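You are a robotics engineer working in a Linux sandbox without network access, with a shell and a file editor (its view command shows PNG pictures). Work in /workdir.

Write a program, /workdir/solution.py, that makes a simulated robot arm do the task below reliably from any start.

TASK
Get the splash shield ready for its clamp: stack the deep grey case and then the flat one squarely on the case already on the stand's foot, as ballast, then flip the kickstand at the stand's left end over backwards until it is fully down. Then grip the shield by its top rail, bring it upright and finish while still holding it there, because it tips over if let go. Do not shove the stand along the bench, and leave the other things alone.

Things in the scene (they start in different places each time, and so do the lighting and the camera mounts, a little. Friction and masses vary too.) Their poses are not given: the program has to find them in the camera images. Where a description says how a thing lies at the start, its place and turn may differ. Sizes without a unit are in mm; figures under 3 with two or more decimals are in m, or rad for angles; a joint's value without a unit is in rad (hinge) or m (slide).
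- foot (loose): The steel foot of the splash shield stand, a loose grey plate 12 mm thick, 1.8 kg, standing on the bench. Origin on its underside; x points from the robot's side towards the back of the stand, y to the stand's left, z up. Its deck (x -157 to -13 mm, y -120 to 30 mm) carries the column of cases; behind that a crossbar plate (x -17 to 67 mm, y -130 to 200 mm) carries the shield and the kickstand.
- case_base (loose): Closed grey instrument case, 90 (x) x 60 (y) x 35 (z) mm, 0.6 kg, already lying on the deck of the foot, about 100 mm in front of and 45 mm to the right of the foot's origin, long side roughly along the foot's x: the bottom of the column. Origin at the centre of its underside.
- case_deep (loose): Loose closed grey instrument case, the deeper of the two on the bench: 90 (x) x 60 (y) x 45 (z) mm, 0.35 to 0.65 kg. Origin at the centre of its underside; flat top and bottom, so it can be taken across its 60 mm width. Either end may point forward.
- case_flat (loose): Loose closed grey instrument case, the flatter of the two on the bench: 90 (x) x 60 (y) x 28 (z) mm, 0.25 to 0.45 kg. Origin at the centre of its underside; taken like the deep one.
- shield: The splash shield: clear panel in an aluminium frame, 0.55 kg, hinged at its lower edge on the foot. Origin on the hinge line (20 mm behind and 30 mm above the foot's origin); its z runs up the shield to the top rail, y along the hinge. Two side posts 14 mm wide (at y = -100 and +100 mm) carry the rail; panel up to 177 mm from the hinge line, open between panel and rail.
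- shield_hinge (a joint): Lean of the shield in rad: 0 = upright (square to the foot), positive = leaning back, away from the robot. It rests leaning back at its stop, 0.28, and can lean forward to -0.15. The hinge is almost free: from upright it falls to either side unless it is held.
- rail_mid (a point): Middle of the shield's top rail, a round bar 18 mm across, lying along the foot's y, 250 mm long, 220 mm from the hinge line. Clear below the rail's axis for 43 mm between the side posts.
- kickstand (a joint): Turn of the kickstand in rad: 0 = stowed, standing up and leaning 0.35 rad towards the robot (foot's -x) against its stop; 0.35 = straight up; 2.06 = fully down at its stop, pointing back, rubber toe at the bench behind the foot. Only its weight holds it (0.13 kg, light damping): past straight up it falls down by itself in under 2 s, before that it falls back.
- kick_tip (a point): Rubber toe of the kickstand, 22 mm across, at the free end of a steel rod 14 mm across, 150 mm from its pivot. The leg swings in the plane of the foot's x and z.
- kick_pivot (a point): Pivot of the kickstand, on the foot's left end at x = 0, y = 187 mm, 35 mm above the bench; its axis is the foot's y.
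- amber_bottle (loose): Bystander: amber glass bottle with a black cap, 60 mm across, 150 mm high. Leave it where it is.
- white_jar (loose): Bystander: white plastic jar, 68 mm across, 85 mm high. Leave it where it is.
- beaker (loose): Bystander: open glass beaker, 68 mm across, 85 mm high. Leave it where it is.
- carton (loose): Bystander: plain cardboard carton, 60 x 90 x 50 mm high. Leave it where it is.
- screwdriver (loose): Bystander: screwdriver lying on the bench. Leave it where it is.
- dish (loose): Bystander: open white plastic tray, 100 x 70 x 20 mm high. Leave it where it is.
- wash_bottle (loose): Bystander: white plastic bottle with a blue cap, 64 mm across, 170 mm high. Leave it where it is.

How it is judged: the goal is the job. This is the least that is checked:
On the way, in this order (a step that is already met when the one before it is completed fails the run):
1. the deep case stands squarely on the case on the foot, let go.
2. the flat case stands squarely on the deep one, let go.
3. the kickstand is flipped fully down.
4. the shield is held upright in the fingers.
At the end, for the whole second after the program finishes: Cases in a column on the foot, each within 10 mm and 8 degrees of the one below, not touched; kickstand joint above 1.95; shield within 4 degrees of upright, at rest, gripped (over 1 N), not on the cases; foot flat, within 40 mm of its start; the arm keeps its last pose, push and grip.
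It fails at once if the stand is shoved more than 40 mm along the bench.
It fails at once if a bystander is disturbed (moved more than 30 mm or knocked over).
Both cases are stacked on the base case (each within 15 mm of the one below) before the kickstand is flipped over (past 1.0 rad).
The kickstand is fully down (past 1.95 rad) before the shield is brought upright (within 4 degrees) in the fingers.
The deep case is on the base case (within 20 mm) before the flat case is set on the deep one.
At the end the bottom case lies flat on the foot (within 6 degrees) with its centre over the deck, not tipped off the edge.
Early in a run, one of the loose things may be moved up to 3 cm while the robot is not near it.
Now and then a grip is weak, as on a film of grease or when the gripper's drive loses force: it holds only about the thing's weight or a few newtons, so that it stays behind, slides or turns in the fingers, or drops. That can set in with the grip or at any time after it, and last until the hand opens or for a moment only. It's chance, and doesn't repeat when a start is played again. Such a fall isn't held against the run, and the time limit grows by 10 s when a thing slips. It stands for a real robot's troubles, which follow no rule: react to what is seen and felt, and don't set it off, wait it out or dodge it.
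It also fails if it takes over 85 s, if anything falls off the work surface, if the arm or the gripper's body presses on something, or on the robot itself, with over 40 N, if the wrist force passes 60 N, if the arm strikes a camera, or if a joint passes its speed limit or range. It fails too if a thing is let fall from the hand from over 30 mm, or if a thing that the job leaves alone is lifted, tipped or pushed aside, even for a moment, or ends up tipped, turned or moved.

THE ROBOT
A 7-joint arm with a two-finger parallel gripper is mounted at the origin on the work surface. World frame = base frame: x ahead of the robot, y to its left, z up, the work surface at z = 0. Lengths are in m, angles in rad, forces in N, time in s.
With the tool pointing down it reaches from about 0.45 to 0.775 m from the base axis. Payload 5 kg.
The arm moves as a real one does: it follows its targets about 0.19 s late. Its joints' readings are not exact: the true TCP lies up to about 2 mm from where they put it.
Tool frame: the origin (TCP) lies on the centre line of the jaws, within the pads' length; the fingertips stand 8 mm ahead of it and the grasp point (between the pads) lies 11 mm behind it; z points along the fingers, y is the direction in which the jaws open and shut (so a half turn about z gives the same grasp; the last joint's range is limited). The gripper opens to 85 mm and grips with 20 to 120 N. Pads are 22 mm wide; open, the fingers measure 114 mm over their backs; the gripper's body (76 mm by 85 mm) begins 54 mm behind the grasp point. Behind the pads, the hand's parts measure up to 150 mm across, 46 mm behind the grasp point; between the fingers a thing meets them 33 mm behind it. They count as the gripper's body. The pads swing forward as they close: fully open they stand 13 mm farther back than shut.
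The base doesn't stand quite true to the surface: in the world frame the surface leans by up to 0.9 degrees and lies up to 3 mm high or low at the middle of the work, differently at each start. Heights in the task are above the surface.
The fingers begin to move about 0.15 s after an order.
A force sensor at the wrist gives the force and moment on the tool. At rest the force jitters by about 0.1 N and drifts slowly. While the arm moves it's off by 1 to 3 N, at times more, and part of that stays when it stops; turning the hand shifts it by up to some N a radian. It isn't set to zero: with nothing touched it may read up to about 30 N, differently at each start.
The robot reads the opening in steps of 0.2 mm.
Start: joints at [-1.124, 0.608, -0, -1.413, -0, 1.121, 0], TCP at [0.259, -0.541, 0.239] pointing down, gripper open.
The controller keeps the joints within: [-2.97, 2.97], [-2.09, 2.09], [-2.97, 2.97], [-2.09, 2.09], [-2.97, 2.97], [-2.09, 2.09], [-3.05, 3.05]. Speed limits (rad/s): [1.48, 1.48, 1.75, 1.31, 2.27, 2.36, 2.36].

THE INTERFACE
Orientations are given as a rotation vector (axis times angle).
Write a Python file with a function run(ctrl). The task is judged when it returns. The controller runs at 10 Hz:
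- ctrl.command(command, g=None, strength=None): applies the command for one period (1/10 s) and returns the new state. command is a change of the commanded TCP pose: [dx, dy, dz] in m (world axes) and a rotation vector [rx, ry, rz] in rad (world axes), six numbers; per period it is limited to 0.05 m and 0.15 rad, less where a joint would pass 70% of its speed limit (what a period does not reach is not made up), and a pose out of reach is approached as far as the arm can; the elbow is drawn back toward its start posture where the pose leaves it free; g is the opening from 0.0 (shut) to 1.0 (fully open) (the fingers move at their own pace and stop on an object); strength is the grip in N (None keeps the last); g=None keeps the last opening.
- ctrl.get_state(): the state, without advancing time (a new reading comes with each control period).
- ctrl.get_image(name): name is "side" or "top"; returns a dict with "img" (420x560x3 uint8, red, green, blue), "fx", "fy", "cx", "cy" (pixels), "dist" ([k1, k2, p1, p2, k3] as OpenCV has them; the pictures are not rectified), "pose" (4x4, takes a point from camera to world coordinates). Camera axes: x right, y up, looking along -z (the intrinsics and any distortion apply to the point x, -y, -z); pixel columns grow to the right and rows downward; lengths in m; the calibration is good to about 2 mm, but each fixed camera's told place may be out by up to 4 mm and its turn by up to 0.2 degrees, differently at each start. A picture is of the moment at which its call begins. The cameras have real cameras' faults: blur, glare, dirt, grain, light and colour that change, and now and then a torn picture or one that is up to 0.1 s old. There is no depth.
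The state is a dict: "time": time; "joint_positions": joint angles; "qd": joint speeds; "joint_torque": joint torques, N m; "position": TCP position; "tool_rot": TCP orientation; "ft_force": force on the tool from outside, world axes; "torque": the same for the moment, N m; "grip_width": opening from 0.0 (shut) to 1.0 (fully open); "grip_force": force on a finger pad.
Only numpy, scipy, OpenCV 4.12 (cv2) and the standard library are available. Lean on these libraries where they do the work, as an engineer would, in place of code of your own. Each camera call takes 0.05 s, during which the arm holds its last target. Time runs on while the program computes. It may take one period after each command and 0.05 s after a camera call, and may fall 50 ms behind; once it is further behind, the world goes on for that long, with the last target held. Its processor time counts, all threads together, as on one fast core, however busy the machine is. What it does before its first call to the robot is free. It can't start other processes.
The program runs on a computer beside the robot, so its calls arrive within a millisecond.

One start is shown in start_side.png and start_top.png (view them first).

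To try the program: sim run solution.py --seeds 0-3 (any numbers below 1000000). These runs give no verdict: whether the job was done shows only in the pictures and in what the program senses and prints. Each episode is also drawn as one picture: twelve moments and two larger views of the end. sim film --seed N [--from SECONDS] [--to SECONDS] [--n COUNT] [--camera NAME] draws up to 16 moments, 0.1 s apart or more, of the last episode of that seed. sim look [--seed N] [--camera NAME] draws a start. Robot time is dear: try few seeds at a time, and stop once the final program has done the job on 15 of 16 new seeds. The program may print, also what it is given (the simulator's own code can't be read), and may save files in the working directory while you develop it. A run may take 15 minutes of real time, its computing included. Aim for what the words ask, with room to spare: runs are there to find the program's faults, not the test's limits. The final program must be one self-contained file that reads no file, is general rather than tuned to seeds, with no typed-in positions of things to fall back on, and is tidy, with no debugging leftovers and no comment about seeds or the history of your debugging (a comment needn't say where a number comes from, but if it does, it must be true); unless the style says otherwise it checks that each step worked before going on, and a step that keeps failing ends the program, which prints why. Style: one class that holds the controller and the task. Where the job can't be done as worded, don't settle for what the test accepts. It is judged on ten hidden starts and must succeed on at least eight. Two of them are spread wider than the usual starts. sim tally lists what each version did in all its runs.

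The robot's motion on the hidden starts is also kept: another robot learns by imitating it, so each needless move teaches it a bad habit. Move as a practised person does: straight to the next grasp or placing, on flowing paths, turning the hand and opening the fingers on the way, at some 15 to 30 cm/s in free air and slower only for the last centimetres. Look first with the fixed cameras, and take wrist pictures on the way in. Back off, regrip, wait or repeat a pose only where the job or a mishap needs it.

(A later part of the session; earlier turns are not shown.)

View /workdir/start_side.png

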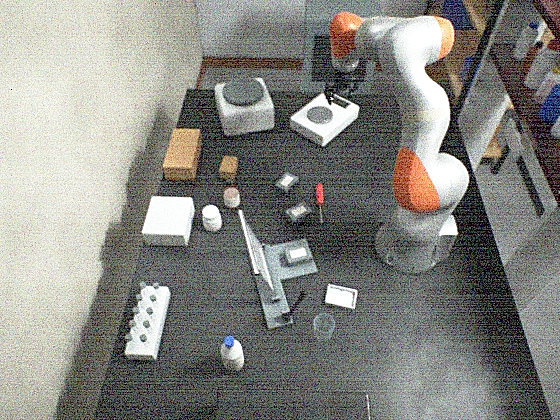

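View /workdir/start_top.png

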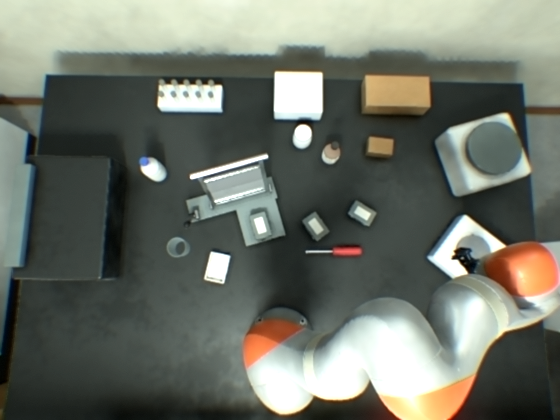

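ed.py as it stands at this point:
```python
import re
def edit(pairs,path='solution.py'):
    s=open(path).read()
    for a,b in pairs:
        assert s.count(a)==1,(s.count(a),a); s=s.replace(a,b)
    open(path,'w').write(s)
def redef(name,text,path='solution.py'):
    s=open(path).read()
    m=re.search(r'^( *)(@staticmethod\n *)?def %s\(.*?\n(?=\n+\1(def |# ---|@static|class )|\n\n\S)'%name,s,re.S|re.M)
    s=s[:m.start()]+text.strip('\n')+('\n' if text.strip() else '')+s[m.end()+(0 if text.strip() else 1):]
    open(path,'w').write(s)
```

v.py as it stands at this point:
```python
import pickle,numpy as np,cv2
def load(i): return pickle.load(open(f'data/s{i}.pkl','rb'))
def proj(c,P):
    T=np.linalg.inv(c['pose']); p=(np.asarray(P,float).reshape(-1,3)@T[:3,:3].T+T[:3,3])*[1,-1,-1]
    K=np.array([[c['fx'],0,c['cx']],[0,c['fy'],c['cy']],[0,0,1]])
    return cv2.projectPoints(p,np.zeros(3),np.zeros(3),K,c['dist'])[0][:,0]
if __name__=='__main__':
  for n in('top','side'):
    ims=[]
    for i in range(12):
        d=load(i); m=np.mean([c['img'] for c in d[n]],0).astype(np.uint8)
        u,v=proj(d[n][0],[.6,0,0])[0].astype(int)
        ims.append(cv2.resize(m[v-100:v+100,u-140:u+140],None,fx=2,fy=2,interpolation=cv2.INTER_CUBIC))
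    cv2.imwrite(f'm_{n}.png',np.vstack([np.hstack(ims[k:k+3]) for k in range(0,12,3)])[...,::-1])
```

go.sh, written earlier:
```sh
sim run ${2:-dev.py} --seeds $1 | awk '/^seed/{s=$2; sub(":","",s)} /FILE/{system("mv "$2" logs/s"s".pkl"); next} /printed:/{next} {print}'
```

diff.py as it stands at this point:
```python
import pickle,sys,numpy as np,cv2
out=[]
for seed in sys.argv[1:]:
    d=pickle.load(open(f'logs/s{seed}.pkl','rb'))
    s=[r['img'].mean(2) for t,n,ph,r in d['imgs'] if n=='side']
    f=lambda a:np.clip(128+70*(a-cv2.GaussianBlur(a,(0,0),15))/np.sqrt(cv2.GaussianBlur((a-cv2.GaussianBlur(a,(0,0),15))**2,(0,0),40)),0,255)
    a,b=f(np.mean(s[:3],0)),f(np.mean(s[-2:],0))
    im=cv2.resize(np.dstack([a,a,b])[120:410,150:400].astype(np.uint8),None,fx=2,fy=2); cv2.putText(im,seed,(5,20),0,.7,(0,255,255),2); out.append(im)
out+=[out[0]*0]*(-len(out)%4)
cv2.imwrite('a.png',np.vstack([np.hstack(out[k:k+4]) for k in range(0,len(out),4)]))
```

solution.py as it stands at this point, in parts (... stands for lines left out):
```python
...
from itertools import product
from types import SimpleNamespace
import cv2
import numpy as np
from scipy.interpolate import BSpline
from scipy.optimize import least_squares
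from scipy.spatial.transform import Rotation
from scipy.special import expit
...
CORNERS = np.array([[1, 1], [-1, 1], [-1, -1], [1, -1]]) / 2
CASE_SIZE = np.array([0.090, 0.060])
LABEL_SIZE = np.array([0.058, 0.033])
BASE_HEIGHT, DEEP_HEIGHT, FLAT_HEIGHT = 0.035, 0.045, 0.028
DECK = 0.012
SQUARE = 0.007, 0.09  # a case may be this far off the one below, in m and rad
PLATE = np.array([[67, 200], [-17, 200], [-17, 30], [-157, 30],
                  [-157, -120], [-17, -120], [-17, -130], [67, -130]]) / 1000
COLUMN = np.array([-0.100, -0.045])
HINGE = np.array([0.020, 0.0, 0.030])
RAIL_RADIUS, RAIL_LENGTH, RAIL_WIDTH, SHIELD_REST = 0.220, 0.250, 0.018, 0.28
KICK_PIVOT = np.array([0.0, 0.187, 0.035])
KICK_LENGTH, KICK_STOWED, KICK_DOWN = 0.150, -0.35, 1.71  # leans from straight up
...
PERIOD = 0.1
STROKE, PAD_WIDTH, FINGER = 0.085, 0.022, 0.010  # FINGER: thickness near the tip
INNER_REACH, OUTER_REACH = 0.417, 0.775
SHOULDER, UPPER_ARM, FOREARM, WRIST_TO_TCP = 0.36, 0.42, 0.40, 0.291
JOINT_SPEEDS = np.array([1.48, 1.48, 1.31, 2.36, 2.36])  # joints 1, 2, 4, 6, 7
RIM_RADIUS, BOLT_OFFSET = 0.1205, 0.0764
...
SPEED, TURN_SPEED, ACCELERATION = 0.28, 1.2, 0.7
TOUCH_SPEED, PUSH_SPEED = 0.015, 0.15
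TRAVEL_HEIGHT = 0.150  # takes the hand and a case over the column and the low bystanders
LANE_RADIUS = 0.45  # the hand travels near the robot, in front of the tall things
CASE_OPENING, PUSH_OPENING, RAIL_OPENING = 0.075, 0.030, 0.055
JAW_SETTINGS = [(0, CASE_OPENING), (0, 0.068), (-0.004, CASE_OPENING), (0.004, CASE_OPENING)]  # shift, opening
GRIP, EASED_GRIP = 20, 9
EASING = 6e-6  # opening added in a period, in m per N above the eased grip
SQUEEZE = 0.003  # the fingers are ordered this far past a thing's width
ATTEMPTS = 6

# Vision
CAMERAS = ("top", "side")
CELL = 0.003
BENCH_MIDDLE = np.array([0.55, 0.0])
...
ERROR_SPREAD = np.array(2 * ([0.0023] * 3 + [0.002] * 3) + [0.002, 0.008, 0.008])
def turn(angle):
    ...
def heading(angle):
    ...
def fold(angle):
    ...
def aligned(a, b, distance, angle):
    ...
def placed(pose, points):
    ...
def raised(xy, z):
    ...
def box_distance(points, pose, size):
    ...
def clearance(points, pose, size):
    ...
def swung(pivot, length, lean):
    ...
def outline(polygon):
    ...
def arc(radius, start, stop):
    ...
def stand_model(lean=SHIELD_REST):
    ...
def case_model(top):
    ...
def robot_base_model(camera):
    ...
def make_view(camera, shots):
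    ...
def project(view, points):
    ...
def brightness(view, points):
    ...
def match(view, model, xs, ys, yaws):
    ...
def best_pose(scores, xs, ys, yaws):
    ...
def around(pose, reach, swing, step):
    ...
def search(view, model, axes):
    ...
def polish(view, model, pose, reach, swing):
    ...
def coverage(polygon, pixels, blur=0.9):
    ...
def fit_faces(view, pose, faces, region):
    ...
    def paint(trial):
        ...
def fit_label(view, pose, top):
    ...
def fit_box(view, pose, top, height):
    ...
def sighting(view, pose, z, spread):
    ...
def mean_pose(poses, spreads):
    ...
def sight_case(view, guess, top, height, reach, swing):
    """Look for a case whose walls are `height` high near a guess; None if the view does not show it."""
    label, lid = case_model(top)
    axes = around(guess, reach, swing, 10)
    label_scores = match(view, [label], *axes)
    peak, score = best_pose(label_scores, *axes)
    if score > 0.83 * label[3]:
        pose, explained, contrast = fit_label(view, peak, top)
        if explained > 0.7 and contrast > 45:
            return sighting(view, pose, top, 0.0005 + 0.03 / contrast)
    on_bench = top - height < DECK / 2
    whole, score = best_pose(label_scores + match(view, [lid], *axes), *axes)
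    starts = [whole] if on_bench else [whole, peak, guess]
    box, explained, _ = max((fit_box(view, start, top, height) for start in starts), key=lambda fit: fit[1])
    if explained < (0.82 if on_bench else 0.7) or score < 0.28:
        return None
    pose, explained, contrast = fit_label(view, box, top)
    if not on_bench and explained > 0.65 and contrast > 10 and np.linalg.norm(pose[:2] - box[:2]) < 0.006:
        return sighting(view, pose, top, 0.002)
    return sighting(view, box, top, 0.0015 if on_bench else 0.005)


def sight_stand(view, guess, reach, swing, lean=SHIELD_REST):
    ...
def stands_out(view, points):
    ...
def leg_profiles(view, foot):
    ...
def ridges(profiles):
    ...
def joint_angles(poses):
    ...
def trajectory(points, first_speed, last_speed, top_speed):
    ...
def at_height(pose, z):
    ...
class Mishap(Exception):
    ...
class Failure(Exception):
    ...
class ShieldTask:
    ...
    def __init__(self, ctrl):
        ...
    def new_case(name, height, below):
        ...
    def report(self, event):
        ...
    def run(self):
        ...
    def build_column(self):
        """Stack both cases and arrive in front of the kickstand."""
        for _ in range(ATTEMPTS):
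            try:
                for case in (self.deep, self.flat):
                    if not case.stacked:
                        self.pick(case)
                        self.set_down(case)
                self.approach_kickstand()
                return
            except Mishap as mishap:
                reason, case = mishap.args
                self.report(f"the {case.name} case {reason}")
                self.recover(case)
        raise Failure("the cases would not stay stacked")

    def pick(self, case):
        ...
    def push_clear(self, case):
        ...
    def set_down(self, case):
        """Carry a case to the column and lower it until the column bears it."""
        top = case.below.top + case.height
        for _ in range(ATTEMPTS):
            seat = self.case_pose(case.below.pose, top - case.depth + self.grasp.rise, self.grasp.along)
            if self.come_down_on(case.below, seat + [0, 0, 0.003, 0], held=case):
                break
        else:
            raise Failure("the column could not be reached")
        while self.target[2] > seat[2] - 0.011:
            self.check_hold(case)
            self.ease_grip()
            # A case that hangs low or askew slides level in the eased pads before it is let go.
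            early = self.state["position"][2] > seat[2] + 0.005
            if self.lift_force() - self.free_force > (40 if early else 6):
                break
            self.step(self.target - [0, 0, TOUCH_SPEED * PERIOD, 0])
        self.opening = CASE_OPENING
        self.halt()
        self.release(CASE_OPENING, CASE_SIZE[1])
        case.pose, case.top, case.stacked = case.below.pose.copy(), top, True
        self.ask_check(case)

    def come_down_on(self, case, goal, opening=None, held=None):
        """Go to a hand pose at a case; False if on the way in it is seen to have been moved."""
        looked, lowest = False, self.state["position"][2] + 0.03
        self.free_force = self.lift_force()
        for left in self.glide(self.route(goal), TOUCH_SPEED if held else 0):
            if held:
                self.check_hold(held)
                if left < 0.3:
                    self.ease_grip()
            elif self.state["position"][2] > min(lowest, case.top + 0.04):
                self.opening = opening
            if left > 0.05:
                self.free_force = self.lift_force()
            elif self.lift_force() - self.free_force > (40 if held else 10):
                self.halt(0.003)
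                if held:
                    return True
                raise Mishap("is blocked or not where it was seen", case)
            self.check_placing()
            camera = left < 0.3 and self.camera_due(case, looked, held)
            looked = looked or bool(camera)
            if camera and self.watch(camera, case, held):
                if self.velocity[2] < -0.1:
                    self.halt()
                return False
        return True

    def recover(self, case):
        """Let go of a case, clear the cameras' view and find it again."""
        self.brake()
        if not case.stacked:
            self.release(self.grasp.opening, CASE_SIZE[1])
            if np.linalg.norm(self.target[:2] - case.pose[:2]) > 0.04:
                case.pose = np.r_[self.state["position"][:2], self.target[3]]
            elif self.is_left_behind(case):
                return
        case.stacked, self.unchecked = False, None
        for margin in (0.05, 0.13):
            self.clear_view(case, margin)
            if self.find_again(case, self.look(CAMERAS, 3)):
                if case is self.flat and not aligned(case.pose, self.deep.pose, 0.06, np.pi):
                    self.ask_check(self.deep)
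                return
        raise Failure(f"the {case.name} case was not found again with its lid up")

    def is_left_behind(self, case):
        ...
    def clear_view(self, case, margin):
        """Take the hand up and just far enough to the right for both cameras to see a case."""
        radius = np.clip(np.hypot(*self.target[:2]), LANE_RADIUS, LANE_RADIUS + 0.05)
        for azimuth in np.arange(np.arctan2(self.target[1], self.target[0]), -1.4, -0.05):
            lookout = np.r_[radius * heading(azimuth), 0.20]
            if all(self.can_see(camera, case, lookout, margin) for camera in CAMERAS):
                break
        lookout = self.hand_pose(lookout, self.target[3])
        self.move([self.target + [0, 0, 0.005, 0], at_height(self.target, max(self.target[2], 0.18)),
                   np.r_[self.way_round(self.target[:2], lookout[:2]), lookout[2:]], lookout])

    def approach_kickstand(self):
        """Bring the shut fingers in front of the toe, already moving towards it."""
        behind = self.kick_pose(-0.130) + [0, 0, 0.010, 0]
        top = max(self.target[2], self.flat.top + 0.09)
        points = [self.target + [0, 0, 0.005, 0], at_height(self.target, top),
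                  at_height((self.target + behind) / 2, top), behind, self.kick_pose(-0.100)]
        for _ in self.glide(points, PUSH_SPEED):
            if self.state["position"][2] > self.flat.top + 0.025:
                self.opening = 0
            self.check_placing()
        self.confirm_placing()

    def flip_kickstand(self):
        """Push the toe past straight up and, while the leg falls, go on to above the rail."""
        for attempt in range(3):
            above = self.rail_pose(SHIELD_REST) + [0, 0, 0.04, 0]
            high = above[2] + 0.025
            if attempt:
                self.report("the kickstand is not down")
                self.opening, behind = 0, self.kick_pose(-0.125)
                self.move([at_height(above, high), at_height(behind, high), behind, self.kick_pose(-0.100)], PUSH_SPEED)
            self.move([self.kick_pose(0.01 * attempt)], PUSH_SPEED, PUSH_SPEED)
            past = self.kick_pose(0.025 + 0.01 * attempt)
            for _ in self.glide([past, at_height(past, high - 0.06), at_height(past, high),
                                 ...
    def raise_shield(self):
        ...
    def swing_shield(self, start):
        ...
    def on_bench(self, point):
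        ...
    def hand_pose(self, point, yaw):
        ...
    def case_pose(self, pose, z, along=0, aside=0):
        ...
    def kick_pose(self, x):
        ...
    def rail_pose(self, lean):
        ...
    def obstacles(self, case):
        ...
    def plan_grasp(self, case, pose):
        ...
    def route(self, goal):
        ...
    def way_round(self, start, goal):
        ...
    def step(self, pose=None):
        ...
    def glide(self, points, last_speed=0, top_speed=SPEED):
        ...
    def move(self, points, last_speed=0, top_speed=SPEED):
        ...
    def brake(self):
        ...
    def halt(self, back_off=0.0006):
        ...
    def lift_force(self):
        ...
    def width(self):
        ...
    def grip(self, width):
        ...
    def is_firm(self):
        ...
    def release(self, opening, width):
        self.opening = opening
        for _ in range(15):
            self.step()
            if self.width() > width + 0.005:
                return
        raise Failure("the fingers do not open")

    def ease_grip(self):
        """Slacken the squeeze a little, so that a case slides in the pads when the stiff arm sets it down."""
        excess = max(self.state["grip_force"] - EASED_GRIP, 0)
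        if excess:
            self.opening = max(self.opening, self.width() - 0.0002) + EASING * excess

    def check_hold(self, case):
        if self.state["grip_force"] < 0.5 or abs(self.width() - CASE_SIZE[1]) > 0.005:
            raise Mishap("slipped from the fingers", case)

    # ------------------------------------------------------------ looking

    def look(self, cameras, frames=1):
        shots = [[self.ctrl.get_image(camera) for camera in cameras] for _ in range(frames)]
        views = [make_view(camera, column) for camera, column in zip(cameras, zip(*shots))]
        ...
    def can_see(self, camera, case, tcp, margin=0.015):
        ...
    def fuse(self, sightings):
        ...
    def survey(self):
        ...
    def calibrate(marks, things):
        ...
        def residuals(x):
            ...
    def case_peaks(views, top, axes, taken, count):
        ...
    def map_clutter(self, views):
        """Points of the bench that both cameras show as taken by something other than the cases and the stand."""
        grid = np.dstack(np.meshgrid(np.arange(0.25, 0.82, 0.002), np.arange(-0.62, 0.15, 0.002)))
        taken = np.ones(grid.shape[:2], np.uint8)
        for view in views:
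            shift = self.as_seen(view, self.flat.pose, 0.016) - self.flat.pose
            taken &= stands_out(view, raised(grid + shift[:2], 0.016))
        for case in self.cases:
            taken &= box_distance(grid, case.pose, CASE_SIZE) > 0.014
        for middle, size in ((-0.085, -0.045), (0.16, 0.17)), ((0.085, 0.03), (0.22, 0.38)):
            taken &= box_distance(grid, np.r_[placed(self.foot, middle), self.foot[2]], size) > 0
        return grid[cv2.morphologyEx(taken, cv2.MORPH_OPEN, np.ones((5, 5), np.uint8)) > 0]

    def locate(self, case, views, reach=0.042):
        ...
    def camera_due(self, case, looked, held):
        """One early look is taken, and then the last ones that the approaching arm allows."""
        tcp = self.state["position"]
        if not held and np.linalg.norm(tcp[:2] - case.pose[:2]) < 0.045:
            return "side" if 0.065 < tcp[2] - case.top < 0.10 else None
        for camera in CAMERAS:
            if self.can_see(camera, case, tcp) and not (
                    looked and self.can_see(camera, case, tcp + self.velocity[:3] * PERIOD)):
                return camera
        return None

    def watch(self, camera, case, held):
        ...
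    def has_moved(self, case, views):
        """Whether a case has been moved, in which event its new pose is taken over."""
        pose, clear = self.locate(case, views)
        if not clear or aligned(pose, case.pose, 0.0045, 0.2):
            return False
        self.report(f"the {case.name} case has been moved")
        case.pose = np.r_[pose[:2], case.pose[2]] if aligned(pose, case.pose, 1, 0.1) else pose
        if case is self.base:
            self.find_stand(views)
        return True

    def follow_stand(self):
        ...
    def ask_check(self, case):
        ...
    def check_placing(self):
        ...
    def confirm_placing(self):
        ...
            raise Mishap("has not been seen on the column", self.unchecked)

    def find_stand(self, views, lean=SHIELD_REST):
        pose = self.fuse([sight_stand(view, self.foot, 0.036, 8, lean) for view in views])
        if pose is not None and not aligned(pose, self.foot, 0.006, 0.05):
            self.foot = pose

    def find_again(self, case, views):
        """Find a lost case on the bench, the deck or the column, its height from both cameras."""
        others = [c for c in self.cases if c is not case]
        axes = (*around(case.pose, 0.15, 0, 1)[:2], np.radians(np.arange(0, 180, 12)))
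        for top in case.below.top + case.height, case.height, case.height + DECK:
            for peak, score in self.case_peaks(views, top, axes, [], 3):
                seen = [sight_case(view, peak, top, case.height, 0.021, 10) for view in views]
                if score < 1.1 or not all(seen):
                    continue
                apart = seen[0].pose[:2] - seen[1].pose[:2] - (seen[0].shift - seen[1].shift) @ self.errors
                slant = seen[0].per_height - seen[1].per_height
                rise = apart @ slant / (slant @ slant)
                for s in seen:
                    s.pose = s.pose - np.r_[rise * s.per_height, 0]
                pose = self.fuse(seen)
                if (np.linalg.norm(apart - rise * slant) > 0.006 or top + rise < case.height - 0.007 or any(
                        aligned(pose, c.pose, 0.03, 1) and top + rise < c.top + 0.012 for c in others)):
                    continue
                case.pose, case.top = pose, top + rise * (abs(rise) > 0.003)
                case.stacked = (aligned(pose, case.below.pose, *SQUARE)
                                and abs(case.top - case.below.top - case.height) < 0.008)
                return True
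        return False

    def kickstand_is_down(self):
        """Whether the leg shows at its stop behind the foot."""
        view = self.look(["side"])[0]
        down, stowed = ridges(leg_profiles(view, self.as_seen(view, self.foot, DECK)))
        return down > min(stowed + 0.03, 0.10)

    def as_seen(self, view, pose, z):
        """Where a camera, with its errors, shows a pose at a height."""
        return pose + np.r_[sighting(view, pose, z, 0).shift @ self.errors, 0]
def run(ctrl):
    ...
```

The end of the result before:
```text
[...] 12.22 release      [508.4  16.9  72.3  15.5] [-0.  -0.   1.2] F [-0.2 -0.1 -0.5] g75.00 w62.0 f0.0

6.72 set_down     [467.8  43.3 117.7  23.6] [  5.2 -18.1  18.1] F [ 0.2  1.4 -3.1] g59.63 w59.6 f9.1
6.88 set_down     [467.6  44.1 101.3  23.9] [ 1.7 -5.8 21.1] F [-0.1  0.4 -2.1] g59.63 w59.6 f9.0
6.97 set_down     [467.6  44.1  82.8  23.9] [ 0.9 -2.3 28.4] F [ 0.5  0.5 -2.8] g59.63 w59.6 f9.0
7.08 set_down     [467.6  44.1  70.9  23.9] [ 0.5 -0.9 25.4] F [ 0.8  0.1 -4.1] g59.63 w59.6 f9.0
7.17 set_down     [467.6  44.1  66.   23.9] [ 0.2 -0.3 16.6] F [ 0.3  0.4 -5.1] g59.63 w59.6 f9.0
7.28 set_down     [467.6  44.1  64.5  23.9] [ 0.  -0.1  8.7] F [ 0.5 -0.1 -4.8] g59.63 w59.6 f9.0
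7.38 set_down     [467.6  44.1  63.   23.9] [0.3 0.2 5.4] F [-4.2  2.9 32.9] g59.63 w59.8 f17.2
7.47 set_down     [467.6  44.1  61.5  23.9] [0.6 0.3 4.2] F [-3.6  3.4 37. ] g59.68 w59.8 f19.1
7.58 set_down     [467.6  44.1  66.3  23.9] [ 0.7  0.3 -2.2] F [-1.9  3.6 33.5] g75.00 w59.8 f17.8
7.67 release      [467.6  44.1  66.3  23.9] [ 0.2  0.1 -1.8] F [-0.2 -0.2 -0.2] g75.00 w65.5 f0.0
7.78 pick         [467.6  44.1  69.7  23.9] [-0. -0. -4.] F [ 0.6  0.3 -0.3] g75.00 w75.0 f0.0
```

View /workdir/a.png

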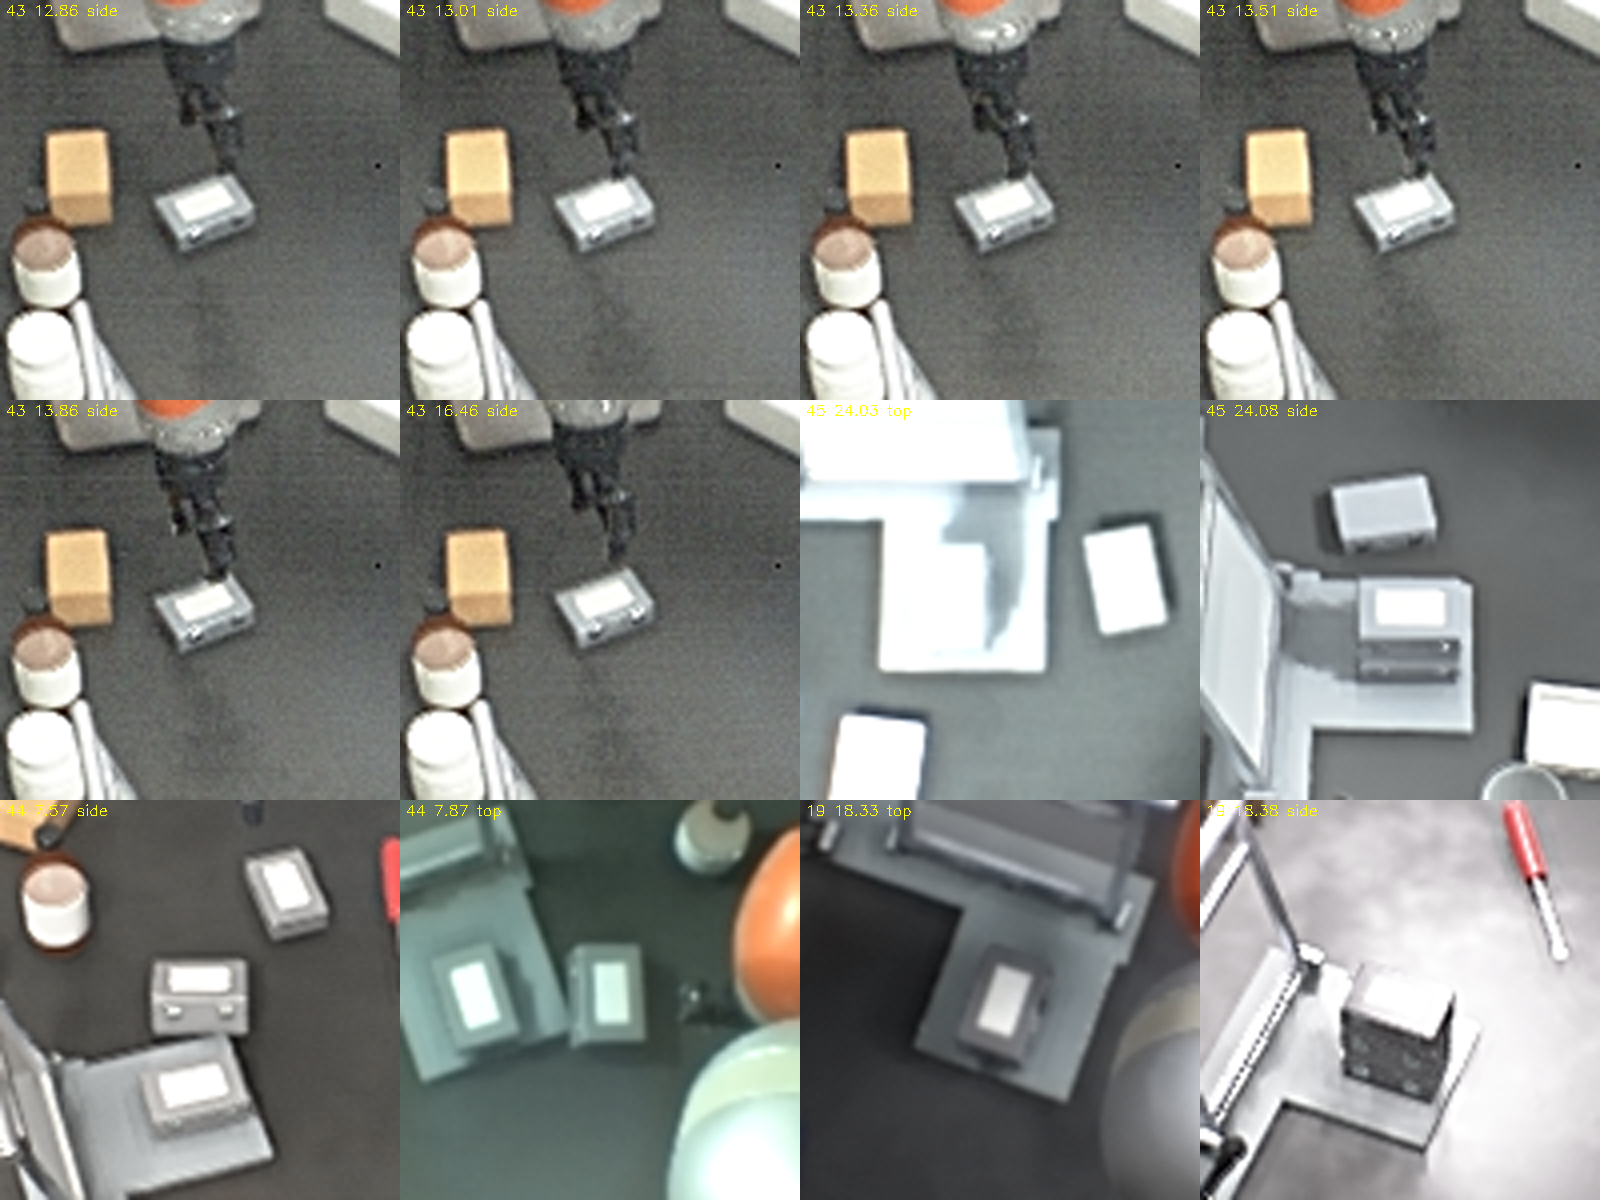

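```bash
cd /workdir; cat > t10.py <<'E'
import pickle,glob,numpy as np
from solution import *
np.set_printoptions(precision=1,suppress=True,linewidth=200)
R=[]
for f in sorted(glob.glob('logs/s*.pkl')):
    d=pickle.load(open(f,'rb')); L=d['log']
    grips=[(l[4]['time'],l[1]) for a,l in zip(L,L[1:]) if l[0]=='grip' and a[0]=='pick' and l[1][2]<.035][:]
    for t,n,ph,r in d['imgs']:
        g=[x for x in grips if .5<x[0]-t<1.45]
        if n!='side' or not g or ph not in('has_moved','pick'): continue
        g=g[0][1]; h=.045 if g[2]>.0225 else .028; v=make_view(n,[r]); p=g[[0,1,3]]; p=p+np.r_[sighting(v,p,h,0).shift@d['errors'],0]
        pk,sc=search(v,[(*outline(CORNERS*LABEL_SIZE),h,1)],around(p,.02,10,10))
        a,e,c=fit_label(v,pk,h); b,e2,_=fit_box(v,a if sc>.83 else p,h,h)
        z=[l[4]['position'][2] for l in L if l[4]['time']<=t+1e-3][-1]-h
        if z>.05: print(f[6:8],'%.1f z%.0f sc %.2f e %.2f c %3.0f'%(t,z*1e3,sc,e,c),(a-p)*[1e3,1e3,57.3],'box %.2f'%e2,(b-p)*[1e3,1e3,57.3])
E
python3 t10.py
```

```text
19 2.7 z90 sc 0.54 e 0.67 c  79 [-10.9   9.6  13.3] box 0.93 [1.  0.9 1.5]
19 9.3 z93 sc 0.51 e 0.46 c 112 [  9.4  22.3 -16.7] box 0.31 [-1.6 -2.6 -1.5]
19 9.5 z71 sc 0.50 e 0.47 c 112 [ 10.1  18.7 -16.5] box 0.29 [-1.3 -3.7 -2.1]
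29 4.1 z93 sc 0.89 e 0.83 c  33 [-1.1  0.5  2.2] box 0.92 [-0.2 -0.1  2.7]
29 4.3 z71 sc 0.88 e 0.80 c  38 [-0.5 -2.3  2.3] box 0.90 [-0.4  1.4  2.4]
29 10.8 z117 sc 0.84 e 0.85 c  22 [-0.6  0.3  0.1] box 0.93 [-1.   1.7  0.2]
29 11.0 z96 sc 0.94 e 0.81 c  33 [-0.1 -1.5 -0.3] box 0.91 [-0.9  1.4 -1.2]
29 11.2 z75 sc 0.88 e 0.73 c  42 [  1.4  -4.7 -14.8] box 0.86 [-1.9  1.9 -4.7]
34 3.6 z97 sc 1.04 e 0.94 c 109 [0.2 0.1 0.7] box 0.97 [-0.8  1.  -0.5]
34 3.7 z81 sc 1.04 e 0.93 c 109 [0.2 0.1 0.7] box 0.96 [-0.6  0.9 -0.3]
36 2.5 z87 sc 0.95 e 0.85 c  83 [-0.  -0.1  0.4] box 0.98 [-0.3  1.8 -1.4]
36 14.1 z85 sc 1.01 e 0.88 c  93 [-14.3 -19.3   3.2] box 0.96 [-14.  -16.9   0.7]
37 2.8 z90 sc 1.00 e 0.87 c 102 [-0.3 -0.2 -0.6] box 0.96 [ 0.1 -0.6 -0.1]
37 2.9 z68 sc 1.00 e 0.85 c  98 [-0.1 -0.1 -0.6] box 0.96 [ 0.2 -1.1 -0.1]
37 11.3 z63 sc 0.98 e 0.87 c 115 [-1.1 18.7  0.8] box 0.93 [-0.5 20.7 -0.4]
37 11.5 z70 sc 0.97 e 0.85 c 106 [-1.2 19.1  0.2] box 0.93 [-0.7 20.7 -0.6]
37 11.6 z68 sc 0.98 e 0.86 c 111 [-1.3 18.8  0.4] box 0.93 [-0.8 20.4 -0.5]
37 11.8 z56 sc 1.01 e 0.91 c 129 [-1.2 18.6  0.4] box 0.93 [-0.7 19.9 -0.1]
38 2.7 z91 sc 0.79 e 0.73 c  56 [-1.8  1.5  1.3] box 0.97 [-0.1 -0.4 -0.1]
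38 2.8 z68 sc 0.76 e 0.64 c  75 [-2.2  1.4  0.8] box 0.93 [2.5 1.  0.6]
38 11.0 z122 sc 0.78 e 0.71 c  40 [-0.1 -2.4 -0.5] box 0.97 [0.  0.3 0.1]
38 11.4 z102 sc 0.69 e 0.63 c  35 [ 3.1 -8.4 -0.6] box 0.96 [-0.1  0.2  0.2]
38 11.5 z79 sc 0.79 e 0.68 c  67 [ 0.2 -6.8 -5.8] box 0.91 [ 0.3  0.8 -2.2]
39 2.7 z88 sc 1.01 e 0.91 c  85 [0.3 0.2 0. ] box 0.95 [ 0.5  0.7 -0.2]
39 10.0 z92 sc 1.02 e 0.94 c 112 [0.2 0.5 0.2] box 0.95 [0.7 0.9 0.5]
39 10.2 z71 sc 0.98 e 0.94 c 102 [ 0.6 -0.   0.1] box 0.93 [1.7 1.5 0.4]
40 3.1 z84 sc 1.07 e 0.95 c 120 [0.2 0.1 0.2] box 0.96 [ 0.4  0.3 -0.2]
40 12.1 z72 sc 1.02 e 0.93 c 123 [ 0.2 18.3 -1. ] box 0.92 [ 0.2 19.2 -1.3]
40 12.3 z72 sc 1.02 e 0.93 c 124 [ 0.2 18.3 -1.1] box 0.93 [ 0.2 19.2 -1.5]
40 12.4 z65 sc 1.02 e 0.94 c 121 [ 0.3 18.1 -0.8] box 0.93 [ 0.2 19.1 -1.5]
40 12.6 z51 sc 1.01 e 0.94 c 122 [ 0.4 17.5 -1.4] box 0.93 [ 0.3 19.6 -2.7]
41 3.0 z89 sc 0.84 e 0.83 c  53 [-1.3 -2.6  1.2] box 0.97 [-0.2  1.   0.8]
41 3.1 z67 sc 0.89 e 0.81 c  67 [-1.  -1.5  7.1] box 0.94 [0.5 3.1 1.2]
41 9.8 z82 sc 0.94 e 0.80 c  70 [ 0.3 17.8 -0.8] box 0.96 [-0.3 20.1  0.7]
41 10.0 z62 sc 0.92 e 0.79 c  69 [ 0.3 17.4 -0.2] box 0.96 [-0.2 20.3  1.2]
43 3.6 z99 sc 0.81 e 0.88 c  41 [-0.5 -0.2 -1.6] box 0.97 [ 1.2  0.  -0.3]
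43 3.7 z84 sc 0.94 e 0.91 c  59 [-0.1 -0.6 -1.4] box 0.97 [ 1.2  0.  -0.3]
43 6.5 z98 sc 0.96 e 0.89 c  63 [ 0.  -0.1 -0.1] box 0.96 [0.9 0.5 0.5]
43 6.7 z83 sc 0.93 e 0.89 c  56 [ 0.2 -0.1 -0.4] box 0.96 [1.  0.5 0.4]
43 13.9 z65 sc 1.01 e 0.81 c  99 [-0.1 -0.  -1.8] box 0.89 [-1.1  4.9 -3.1]
43 16.9 z98 sc 0.90 e 0.83 c  59 [ 1.  -1.5 -0.4] box 0.92 [ 0.6  2.  -0.7]
43 17.0 z85 sc 0.99 e 0.89 c  84 [0.  0.4 0.5] box 0.91 [ 0.7  1.7 -1. ]
43 17.2 z67 sc 0.98 e 0.80 c  85 [ 0.3 -1.  -1.5] box 0.90 [-1.2  4.4 -3.9]
43 20.0 z98 sc 0.95 e 0.88 c  72 [ 0.3 -0.2 -0.1] box 0.92 [0.  2.8 0.2]
43 20.1 z84 sc 1.00 e 0.91 c  94 [-0.3  0.8  0.3] box 0.92 [0.3 2.2 0.2]
43 20.3 z66 sc 0.99 e 0.86 c  99 [-0.4  0.3  0.1] box 0.90 [-1.2  4.4 -1.8]
43 23.1 z98 sc 0.98 e 0.88 c  80 [-0.2  0.9  0.6] box 0.92 [0.7 1.8 0.2]
43 23.2 z84 sc 0.99 e 0.89 c  85 [-0.3  0.5  0.5] box 0.92 [ 0.5  2.4 -0. ]
43 23.4 z66 sc 0.95 e 0.81 c  80 [-0.1 -0.7 -0.5] box 0.90 [-1.3  5.5 -2.2]
44 3.1 z97 sc 1.00 e 0.87 c  91 [-0.2 -0.6 -1.6] box 0.96 [ 0.6 -1.6 -0. ]
44 3.3 z69 sc 1.00 e 0.86 c  91 [-0.1 -0.8 -1.6] box 0.95 [ 0.5 -1.3  0.1]
44 15.8 z69 sc 0.97 e 0.83 c  67 [ 0.1 15.9 -0.6] box 0.93 [ 0.4 19.5 -0.6]
44 21.8 z89 sc 0.98 e 0.86 c  70 [-0.5  0.6 -0.8] box 0.92 [-0.2  1.1  0.2]
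45 2.8 z100 sc 1.03 e 0.95 c  99 [ 0.5 -0.2  1. ] box 0.93 [2.  1.5 1.4]
45 3.0 z80 sc 1.03 e 0.95 c  88 [ 0.2 -0.2  0.6] box 0.94 [1.3 1.9 1.9]
45 10.0 z98 sc 0.97 e 0.88 c  66 [-0.8 -0.6  0.1] box 0.90 [-0.9  0.   0.6]
45 10.1 z81 sc 0.90 e 0.73 c  52 [-0.3 -2.1 -1.4] box 0.90 [-1.1  0.5  0.2]
45 16.7 z86 sc 1.04 e 0.92 c  91 [-0.8  0.2  1.6] box 0.96 [-0.1  1.2  0.2]
46 2.8 z88 sc 1.05 e 0.93 c 111 [-0.2 -0.1  1.2] box 0.96 [ 0.4  0.3 -0.9]
46 15.1 z84 sc 1.05 e 0.91 c  99 [-0.2 -0.  -0.3] box 0.94 [0.2 1.2 0.1]
```

```bash
cd /workdir; python3 - <<'E'
from ed import *
edit([('''    label, lid = case_model(top)
''','''    label, lid = case_model(top)
    on_bench = top - height < DECK / 2
'''),('''            return sighting(view, pose, top, 0.0005 + 0.03 / contrast)
    on_bench = top - height < DECK / 2
''','''            spread = 0.0005 + 0.03 / contrast
            if on_bench and explained < 0.9:  # a latch may glint beside the label
                pose, spread = mean_pose([pose, fit_box(view, pose, top, height)[0]], [0.0014, 0.0015])
            return sighting(view, pose, top, spread)
'''),
("aligned(pose, case.pose, 0.0045, 0.2)","aligned(pose, case.pose, 0.0055, 0.2)"),
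("aligned(pose, case.pose, 1, 0.1)","aligned(pose, case.pose, 1, 0.2)"),
("0.065 < tcp[2] - case.top < 0.10 ","0.068 < tcp[2] - case.top < 0.10 "),
("= 20, 9","= 20, 8"),("EASING = 6e-6","EASING = 7e-6"),
('''                if left < 0.3:
                    self.ease_grip()
''','''                self.ease_grip()
'''),
('''        while self.target[2] > seat[2] - 0.011:
            self.check_hold(case)
            self.ease_grip()
''','''        while self.target[2] > seat[2] - 0.011 and self.state["grip_force"] > 0.5:
'''),
('''        self.move([self.target + [0, 0, 0.005, 0], at_height(self.target, max(self.target[2], 0.18)),''','''        self.move([self.target + [0, 0, 0.005, 0], at_height(self.target, max(self.target[2], lookout[2])),'''),
("np.arange(-0.62, 0.15, 0.002)","np.arange(-0.62, 0.50, 0.002)"),
])
redef('ease_grip','''
    def ease_grip(self):
        """Slacken the squeeze, so that a case can slide in the pads when the stiff arm sets it down.

        A case that is held off its middle needs more squeeze to keep it from turning.
        """
        excess = self.state["grip_force"] - EASED_GRIP * (1 + 20 * abs(self.grasp.along))
        if excess > 0:
            self.opening = max(self.opening, self.width() - 0.00015) + EASING * excess
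''')
redef('approach_kickstand','''
    def approach_kickstand(self):
        """Bring the shut fingers in front of the toe, already moving towards it.

        The way rises higher if the arm will hide the column from above, so that the side camera sees it.
        """
        start, behind = self.kick_pose(-0.100), self.kick_pose(-0.130) + [0, 0, 0.010, 0]
        top = max(self.target[2], self.flat.top + 0.09)
        points = [self.target + [0, 0, 0.005, 0], at_height(self.target, top)]
        if self.unchecked and not self.can_see("top", self.flat, start[:3], 0.065):
            top = self.flat.top + 0.16
            points = [at_height(self.target, top - 0.03), at_height(self.target, top)]
        points += [at_height((self.target + behind) / 2, top), behind, start]
        for _ in self.glide(points, PUSH_SPEED):
            if self.state["position"][2] > self.flat.top + 0.025:
                self.opening = 0
            self.check_placing()
        self.confirm_placing()
''')
redef('find_again','''
    def find_again(self, case, views):
        """Find a lost case on the column, the bench or the deck, and its height from both cameras."""
        others = [other for other in self.cases if other is not case]
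        axes = (*around(case.pose, 0.18, 0, 1)[:2], np.radians(np.arange(0, 180, 12)))
        peaks = [(score, peak, top) for top in (case.below.top + case.height, case.height, case.height + DECK)
                 for peak, score in self.case_peaks(views, top, axes, [], 5)]
        for score, peak, top in sorted(peaks, key=lambda peak: -peak[0]):
            if score < 0.7 or clearance(self.clutter, peak, CASE_SIZE) < -0.012:
                continue
            seen = [sight_case(view, peak, top, case.height, 0.018, 10) for view in views]
            if not all(seen):
                continue
            apart = seen[0].pose[:2] - seen[1].pose[:2] - (seen[0].shift - seen[1].shift) @ self.errors
            slant = seen[0].per_height - seen[1].per_height
            rise = apart @ slant / (slant @ slant)
            for s in seen:
                s.pose = s.pose - np.r_[rise * s.per_height, 0]
            pose, top = self.fuse(seen), top + rise * (abs(rise) > 0.004)
            if (np.linalg.norm(apart - rise * slant) > 0.006 or top < case.height - 0.007
                    or any(aligned(pose, c.pose, 0.04, np.pi) and top < c.top + 0.014 for c in others)):
                continue
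            case.pose, case.top = pose, max(top, case.height)
            case.stacked = (aligned(pose, case.below.pose, *SQUARE)
                            and abs(top - case.below.top - case.height) < 0.008)
            return True
        return False
''')
edit([('was not found again with its lid up','was not found again lying flat')])
E
cat > t11.py <<'E'
import pickle,numpy as np,time
from solution import *
np.set_printoptions(precision=1,suppress=True,linewidth=200)
for seed in (45,44,46,19):
    d=pickle.load(open(f'logs/s{seed}.pkl','rb'))
    class C:
        k=0
        def get_state(s): return d['log'][0][4]
        def get_image(s,n): s.k+=1; return d['imgs'][s.k-1][3]
    T=ShieldTask(C()); T.survey(); I=[x for x in d['imgs'] if x[2]=='recover']
    for k in range(0,len(I),6):
        t=I[k][0]; flat=t>{45:16,44:16,46:16,19:0}[seed]; c=T.flat if flat else T.deep
        if flat: T.deep.pose,T.deep.top=T.base.pose,.092
        l=[l for l in d['log'] if l[4]['time']<t and l[0] in('set_down',)][-1]; c.pose=np.r_[l[4]['position'][:2],0]
        V=[make_view(n,[x[3] for x in I[k:k+6] if x[1]==n]) for n in CAMERAS]; t0=time.time()
        print(seed,round(t,1),T.find_again(c,V),c.pose*[1e3,1e3,57.3],round(c.top,3),c.stacked,'%.2f'%(time.time()-t0))
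E
python3 t11.py; sed -i 's/^    v=make_view(.top.,d.*/    continue/; /^for k in range(0,N/d' t6.py;  python3 t6.py | cut -c1-100 | awk '{gsub(/[][(),]/," "); if($2>4.5||$4<15)print}'
```

```text
45 8.2 True [503.1  42.7   5.2] 0.045 False 0.53
45 21.4 True [453.   22.7  11.1] 0.028 False 0.91
45 23.8 True [453.1  22.5  11.1] 0.028 False 0.66
44 7.3 True [ 506.3 -107.1    0.3] 0.05 False 0.42
44 13.8 True [508.5  16.4  14.9] 0.092 True 0.40
44 20.1 True [430.3 -93.3 137.2] 0.028 False 0.38
46 8.6 True [512.6 145.3  10.3] 0.092 False 0.38
46 19.7 True [496.8 115.6  23.9] 0.12 False 0.38
19 18.1 True [448.4  27.4 162.1] 0.12 True 0.42
19 20.3 True [448.3  27.5 161.7] 0.12 True 0.42
2   5.1  '11111111'    35.6  '11111111'   bench  -0.  -0.1  0.4  base  -99.6 -43.   r  49.6 67.9 57.
12   1.5  '11111111'    5.4  '11111011'   bench  -0.5  0.  -0.1  base  -102.1  -47.4  r  46.7 61.2 5
19   2.9  '11111110'    4.5  '11111011'   bench  0.1 0.1 0.3  base  -102.8  -42.1  r  44.8 54.  64.7
21   4.9  '11111111'    38.7  '11111111'   bench  -0.3  0.1  0.1  base  -99.3 -40.8  r  46.5 56.6 49
29   4.4  '11111111'    8.1  '11111110'   bench   0.7  0.1 -0.5  base  -104.2  -49.2  r  45.3 70.2 6
37   5.7  '11111111'    30.5  '11111111'   bench   0.4  0.1 -0.6  base  -102.2  -44.8  r  47.3 62.8 
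47   5.3  '11111111'    30.9  '11111111'   bench  -0.1 -0.1 -0.1  base  -96.  -46.2  r  51.7 61.4 58
```

```bash
cd /workdir; cat > t12.py <<'E'
from solution import *; from v import load
np.set_printoptions(precision=2,suppress=True,linewidth=200)
class C:
    def __init__(s,d): s.d=d; s.k={'top':0,'side':0}
    def get_state(s): return s.d['s']
    def get_image(s,n): s.k[n]+=1; return s.d[n][(s.k[n]-1)%4]
R=[]
for i in range(48):
    d=load(i); T=ShieldTask(C(d)); T.survey(); r=[]
    for n in CAMERAS:
      v=make_view(n,d[n][:3])
      for c,o in((T.deep,.028),(T.flat,.045)):
        p=T.as_seen(v,c.pose,c.top); ph=sighting(v,p,c.top,0).per_height
        e=[fit_box(v,p+np.r_[ph*(c.top-h)*.7,0],h,h)[1] for h in(c.top,o)]
        r.append(np.log((1-e[1])/(1-e[0])))
    R.append(r)
R=np.array(R); print(R.T); print(R[[12,19,29]])
E
python3 t12.py
```

```text
[[ 0.03 -0.14 -0.08  0.18 -0.05  0.07 -0.12  0.07  0.24  0.13 -0.09  0.3   0.11 -0.15  0.06  0.04  0.18 -0.3   0.05 -0.06  0.2   0.2   0.02  0.06 -0.14  0.14 -0.17  0.16  0.15  0.14  0.09 -0.01
  -0.13 -0.06  0.15  0.02  0.18 -0.02  0.01 -0.2  -0.05 -0.07 -0.01  0.01  0.2  -0.01  0.16 -0.07]
 [ 0.05  0.05  0.16  0.13  0.06  0.05  0.   -0.11  0.06  0.07  0.16 -0.07 -0.11  0.11  0.2   0.02  0.1   0.09 -0.07  0.02 -0.1   0.11 -0.14 -0.02  0.24  0.07  0.1  -0.1   0.1  -0.04  0.    0.03
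   0.32  0.12 -0.02  0.04 -0.03  0.08 -0.17 -0.04  0.3   0.07  0.05  0.14  0.13  0.12  0.06  0.1 ]
 [ 0.21  0.54  0.66  0.6   1.02 -0.05  0.1   0.07  0.03  0.47  0.3   0.11  0.09  0.37  0.1  -0.02 -0.05  0.18  0.39 -0.23  0.13  0.08  0.27 -0.1   0.41  0.06  0.11  0.19 -0.08  0.28 -0.03  0.18
   0.41 -0.2   0.1   0.2   0.38  0.56  0.06  0.03  0.42  0.07 -0.02  0.59  0.79  0.51  0.1   0.87]
 [-0.04  0.21  0.11  0.35  0.53  0.03 -0.02  0.03 -0.03  0.48  0.11  0.29  0.53 -0.02 -0.08  0.27  0.38  0.06  0.    0.07 -0.05  0.04  0.01  0.07  0.39  0.01 -0.13  0.22  0.03  0.11 -0.41 -0.23
   0.37  0.01 -0.06 -0.06 -0.03  0.18 -0.05  0.02  0.09 -0.07  0.16  0.11  0.42  0.19 -0.08  0.12]]
[[ 0.11 -0.11  0.09  0.53]
 [-0.06  0.02 -0.23  0.07]
 [ 0.14 -0.04  0.28  0.11]]
```

```bash
cd /workdir; rm -f logs/*; sh go.sh 100-107 | grep -v drawn; sim tally | tail -2
```

```text
seed 100: ran (22.12 s, 0.62 s of it while the program computed)
  peaks (forces smoothed over 0.04 s; joint_speed as a share of its limit): {'wrist_N': 16.78, 'joint_speed': 0.57}
    2.2 has_moved flat ['top'] [-19.    8.   -0.1] True z145
    2.2 s: the flat case has been moved
    2.6 has_moved flat ['side'] None False z106
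    5.8 has_moved base ['side'] [-0.1 -0.4  7.8] True z83
    6.9 set deep Fmax 22.1 eased 7.8
    7.9 check_placing deep ['side'] [-0.5 -2.6 -0.5] False z54
    9.3 has_moved flat ['side'] [2.9 1.2 3.1] True z95
    9.5 has_moved flat ['side'] [ 3.  -0.3  1.2] True z72
    12.7 has_moved deep ['side'] [-0.6 -2.5  1.1] False z54
    13.8 set flat Fmax 20.0 eased 8.0
    15.6 check_placing flat ['top'] [ 1.3 -1.4 -0.4] True z67
    20.7 s: the shield is held upright
    DONE 20.7 w 17.0 f 21.5
seed 101: ran (21.4 s, 0.65 s of it while the program computed)
  peaks (forces smoothed over 0.04 s; joint_speed as a share of its limit): {'wrist_N': 16.31, 'joint_speed': 0.57}
    7.3 set deep Fmax 17.1 eased 8.0
    8.3 check_placing deep ['side'] [-0.5 -0.6  0.5] True z57
    12.6 set flat Fmax 19.6 eased 8.0
    13.5 check_placing flat ['side'] [-0.2 -0.5 -0.9] True z120
    20.0 s: the shield is held upright
    DONE 20.0 w 17.0 f 21.7
seed 102: ran (22.42 s, 0.72 s of it while the program computed)
  peaks (forces smoothed over 0.04 s; joint_speed as a share of its limit): {'wrist_N': 23.1, 'joint_speed': 0.56}
    7.2 set deep Fmax 25.8 eased 8.0
    8.3 check_placing deep ['side'] [ 0.4  0.  -0.1] False z57
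    12.5 has_moved deep ['side'] [ 1.1 -1.2  1.5] False z56
    13.6 set flat Fmax 26.4 eased 8.0
    14.5 check_placing flat ['side'] [-0.3  0.9 -0.2] False z118
    21.0 s: the shield is held upright
    DONE 21.0 w 17.0 f 21.5
seed 103: ran (22.86 s, 0.96 s of it while the program computed)
  peaks (forces smoothed over 0.04 s; joint_speed as a share of its limit): {'wrist_N': 18.69, 'joint_speed': 0.45}
    5.0 has_moved base ['top'] [0.1 1.  0.1] False z77
    5.5 has_moved flat ['top'] [15.3 21.  -0.3] True z122
    5.5 s: the flat case has been moved
    5.6 has_moved base ['top'] [0.  0.6 0.1] False z103
    7.1 set deep Fmax 17.2 eased 8.0
    8.0 check_placing deep ['side'] [-0.5 -0.2  0.5] True z51
    12.4 has_moved deep ['top'] [ 0.3  0.7 -0.4] False z58
    13.1 has_moved deep ['top'] [ 0.3  0.4 -0.2] False z58
    14.5 set flat Fmax 20.8 eased 8.0
    16.2 check_placing flat ['top'] [ 1.   3.8 -3.9] False z82
    21.5 s: the shield is held upright
    DONE 21.5 w 17.0 f 21.4
seed 104: ran (22.35 s, 0.75 s of it while the program computed)
  peaks (forces smoothed over 0.04 s; joint_speed as a share of its limit): {'wrist_N': 17.19, 'joint_speed': 0.56}
    2.2 has_moved deep ['top'] [-0.2 -0.3 -3. ] True z132
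    2.6 has_moved deep ['side'] [ 0.7  2.5 -1.7] True z93
    6.3 has_moved base ['side'] [1.7 0.2 0.1] False z89
    7.3 set deep Fmax 21.9 eased 7.8
    8.3 check_placing deep ['side'] [3.3 2.8 0.8] False z56
    8.4 has_moved flat ['top'] [ -7.6 -20.8  -0.1] True z120
    8.3 s: the flat case has been moved
    9.8 has_moved flat ['side'] [1.8 2.9 0.2] True z83
    12.9 has_moved deep ['side'] [ 0.8 -2.5 -3.9] True z56
    13.9 set flat Fmax 21.5 eased 8.0
    15.3 check_placing flat ['top'] [-0.7  0.  -0.4] True z86
    20.9 s: the shield is held upright
    DONE 20.9 w 17.0 f 21.4
seed 105: ran (23.65 s, 0.9 s of it while the program computed)
  peaks (forces smoothed over 0.04 s; joint_speed as a share of its limit): {'wrist_N': 18.3, 'joint_speed': 0.43}
    4.8 has_moved flat ['top'] [ -4.1 -16.3  -1. ] True z37
    4.8 s: the flat case has been moved
    4.8 has_moved base ['top'] [ 0.1 -0.1 -0.4] False z18
    6.7 has_moved base ['side'] None False z95
    7.8 set deep Fmax 18.9 eased 7.7
    8.8 check_placing deep ['side'] [-2.1 -2.   0.5] False z55
    13.0 has_moved deep ['top'] [-1.9 -1.8  0.1] True z58
    13.7 has_moved deep ['top'] [-1.8 -2.3 -0.4] True z58
    14.1 has_moved deep ['side'] [-2.2 -0.7 -1.6] False z55
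    15.3 set flat Fmax 21.9 eased 7.6
    16.9 check_placing flat ['top'] [ 2.  -1.  -0.6] True z78
    22.2 s: the shield is held upright
    DONE 22.2 w 17.2 f 21.4
seed 106: ran (21.87 s, 0.88 s of it while the program computed)
  peaks (forces smoothed over 0.04 s; joint_speed as a share of its limit): {'wrist_N': 17.7, 'joint_speed': 0.58}
    6.9 set deep Fmax 17.7 eased 8.0
    7.9 check_placing deep ['side'] [-1.1 -2.8 -0.6] True z54
    8.1 has_moved flat ['top'] [  5.8 -23.7   0.2] True z122
    8.1 s: the flat case has been moved
    13.4 set flat Fmax 20.4 eased 8.0
    15.0 check_placing flat ['top'] [ 1.8 -2.3 -0.7] True z83
    20.5 s: the shield is held upright
    DONE 20.5 w 17.0 f 21.3
seed 107: ran (21.15 s, 0.85 s of it while the program computed)
  peaks (forces smoothed over 0.04 s; joint_speed as a share of its limit): {'wrist_N': 20.19, 'joint_speed': 0.59}
    7.7 set deep Fmax 17.0 eased 8.0
    8.4 has_moved flat ['top'] [-0.3 -0.2 -3. ] True z99
    8.8 check_placing deep ['side'] [ 0.7  0.7 -0.5] True z57
    12.8 set flat Fmax 24.1 eased 8.0
    14.4 check_placing flat ['top'] [ 0.2 -0.2 -0.8] True z76
    19.8 s: the shield is held upright
    DONE 19.8 w 17.0 f 21.2
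8 run
version 12, inj.py: 3 runs, on seeds 44-46; peak wrist force 22 N, highest fall 97 mm, largest shift of a thing to be left alone 0 mm
The program as it stands hasn't run.
```

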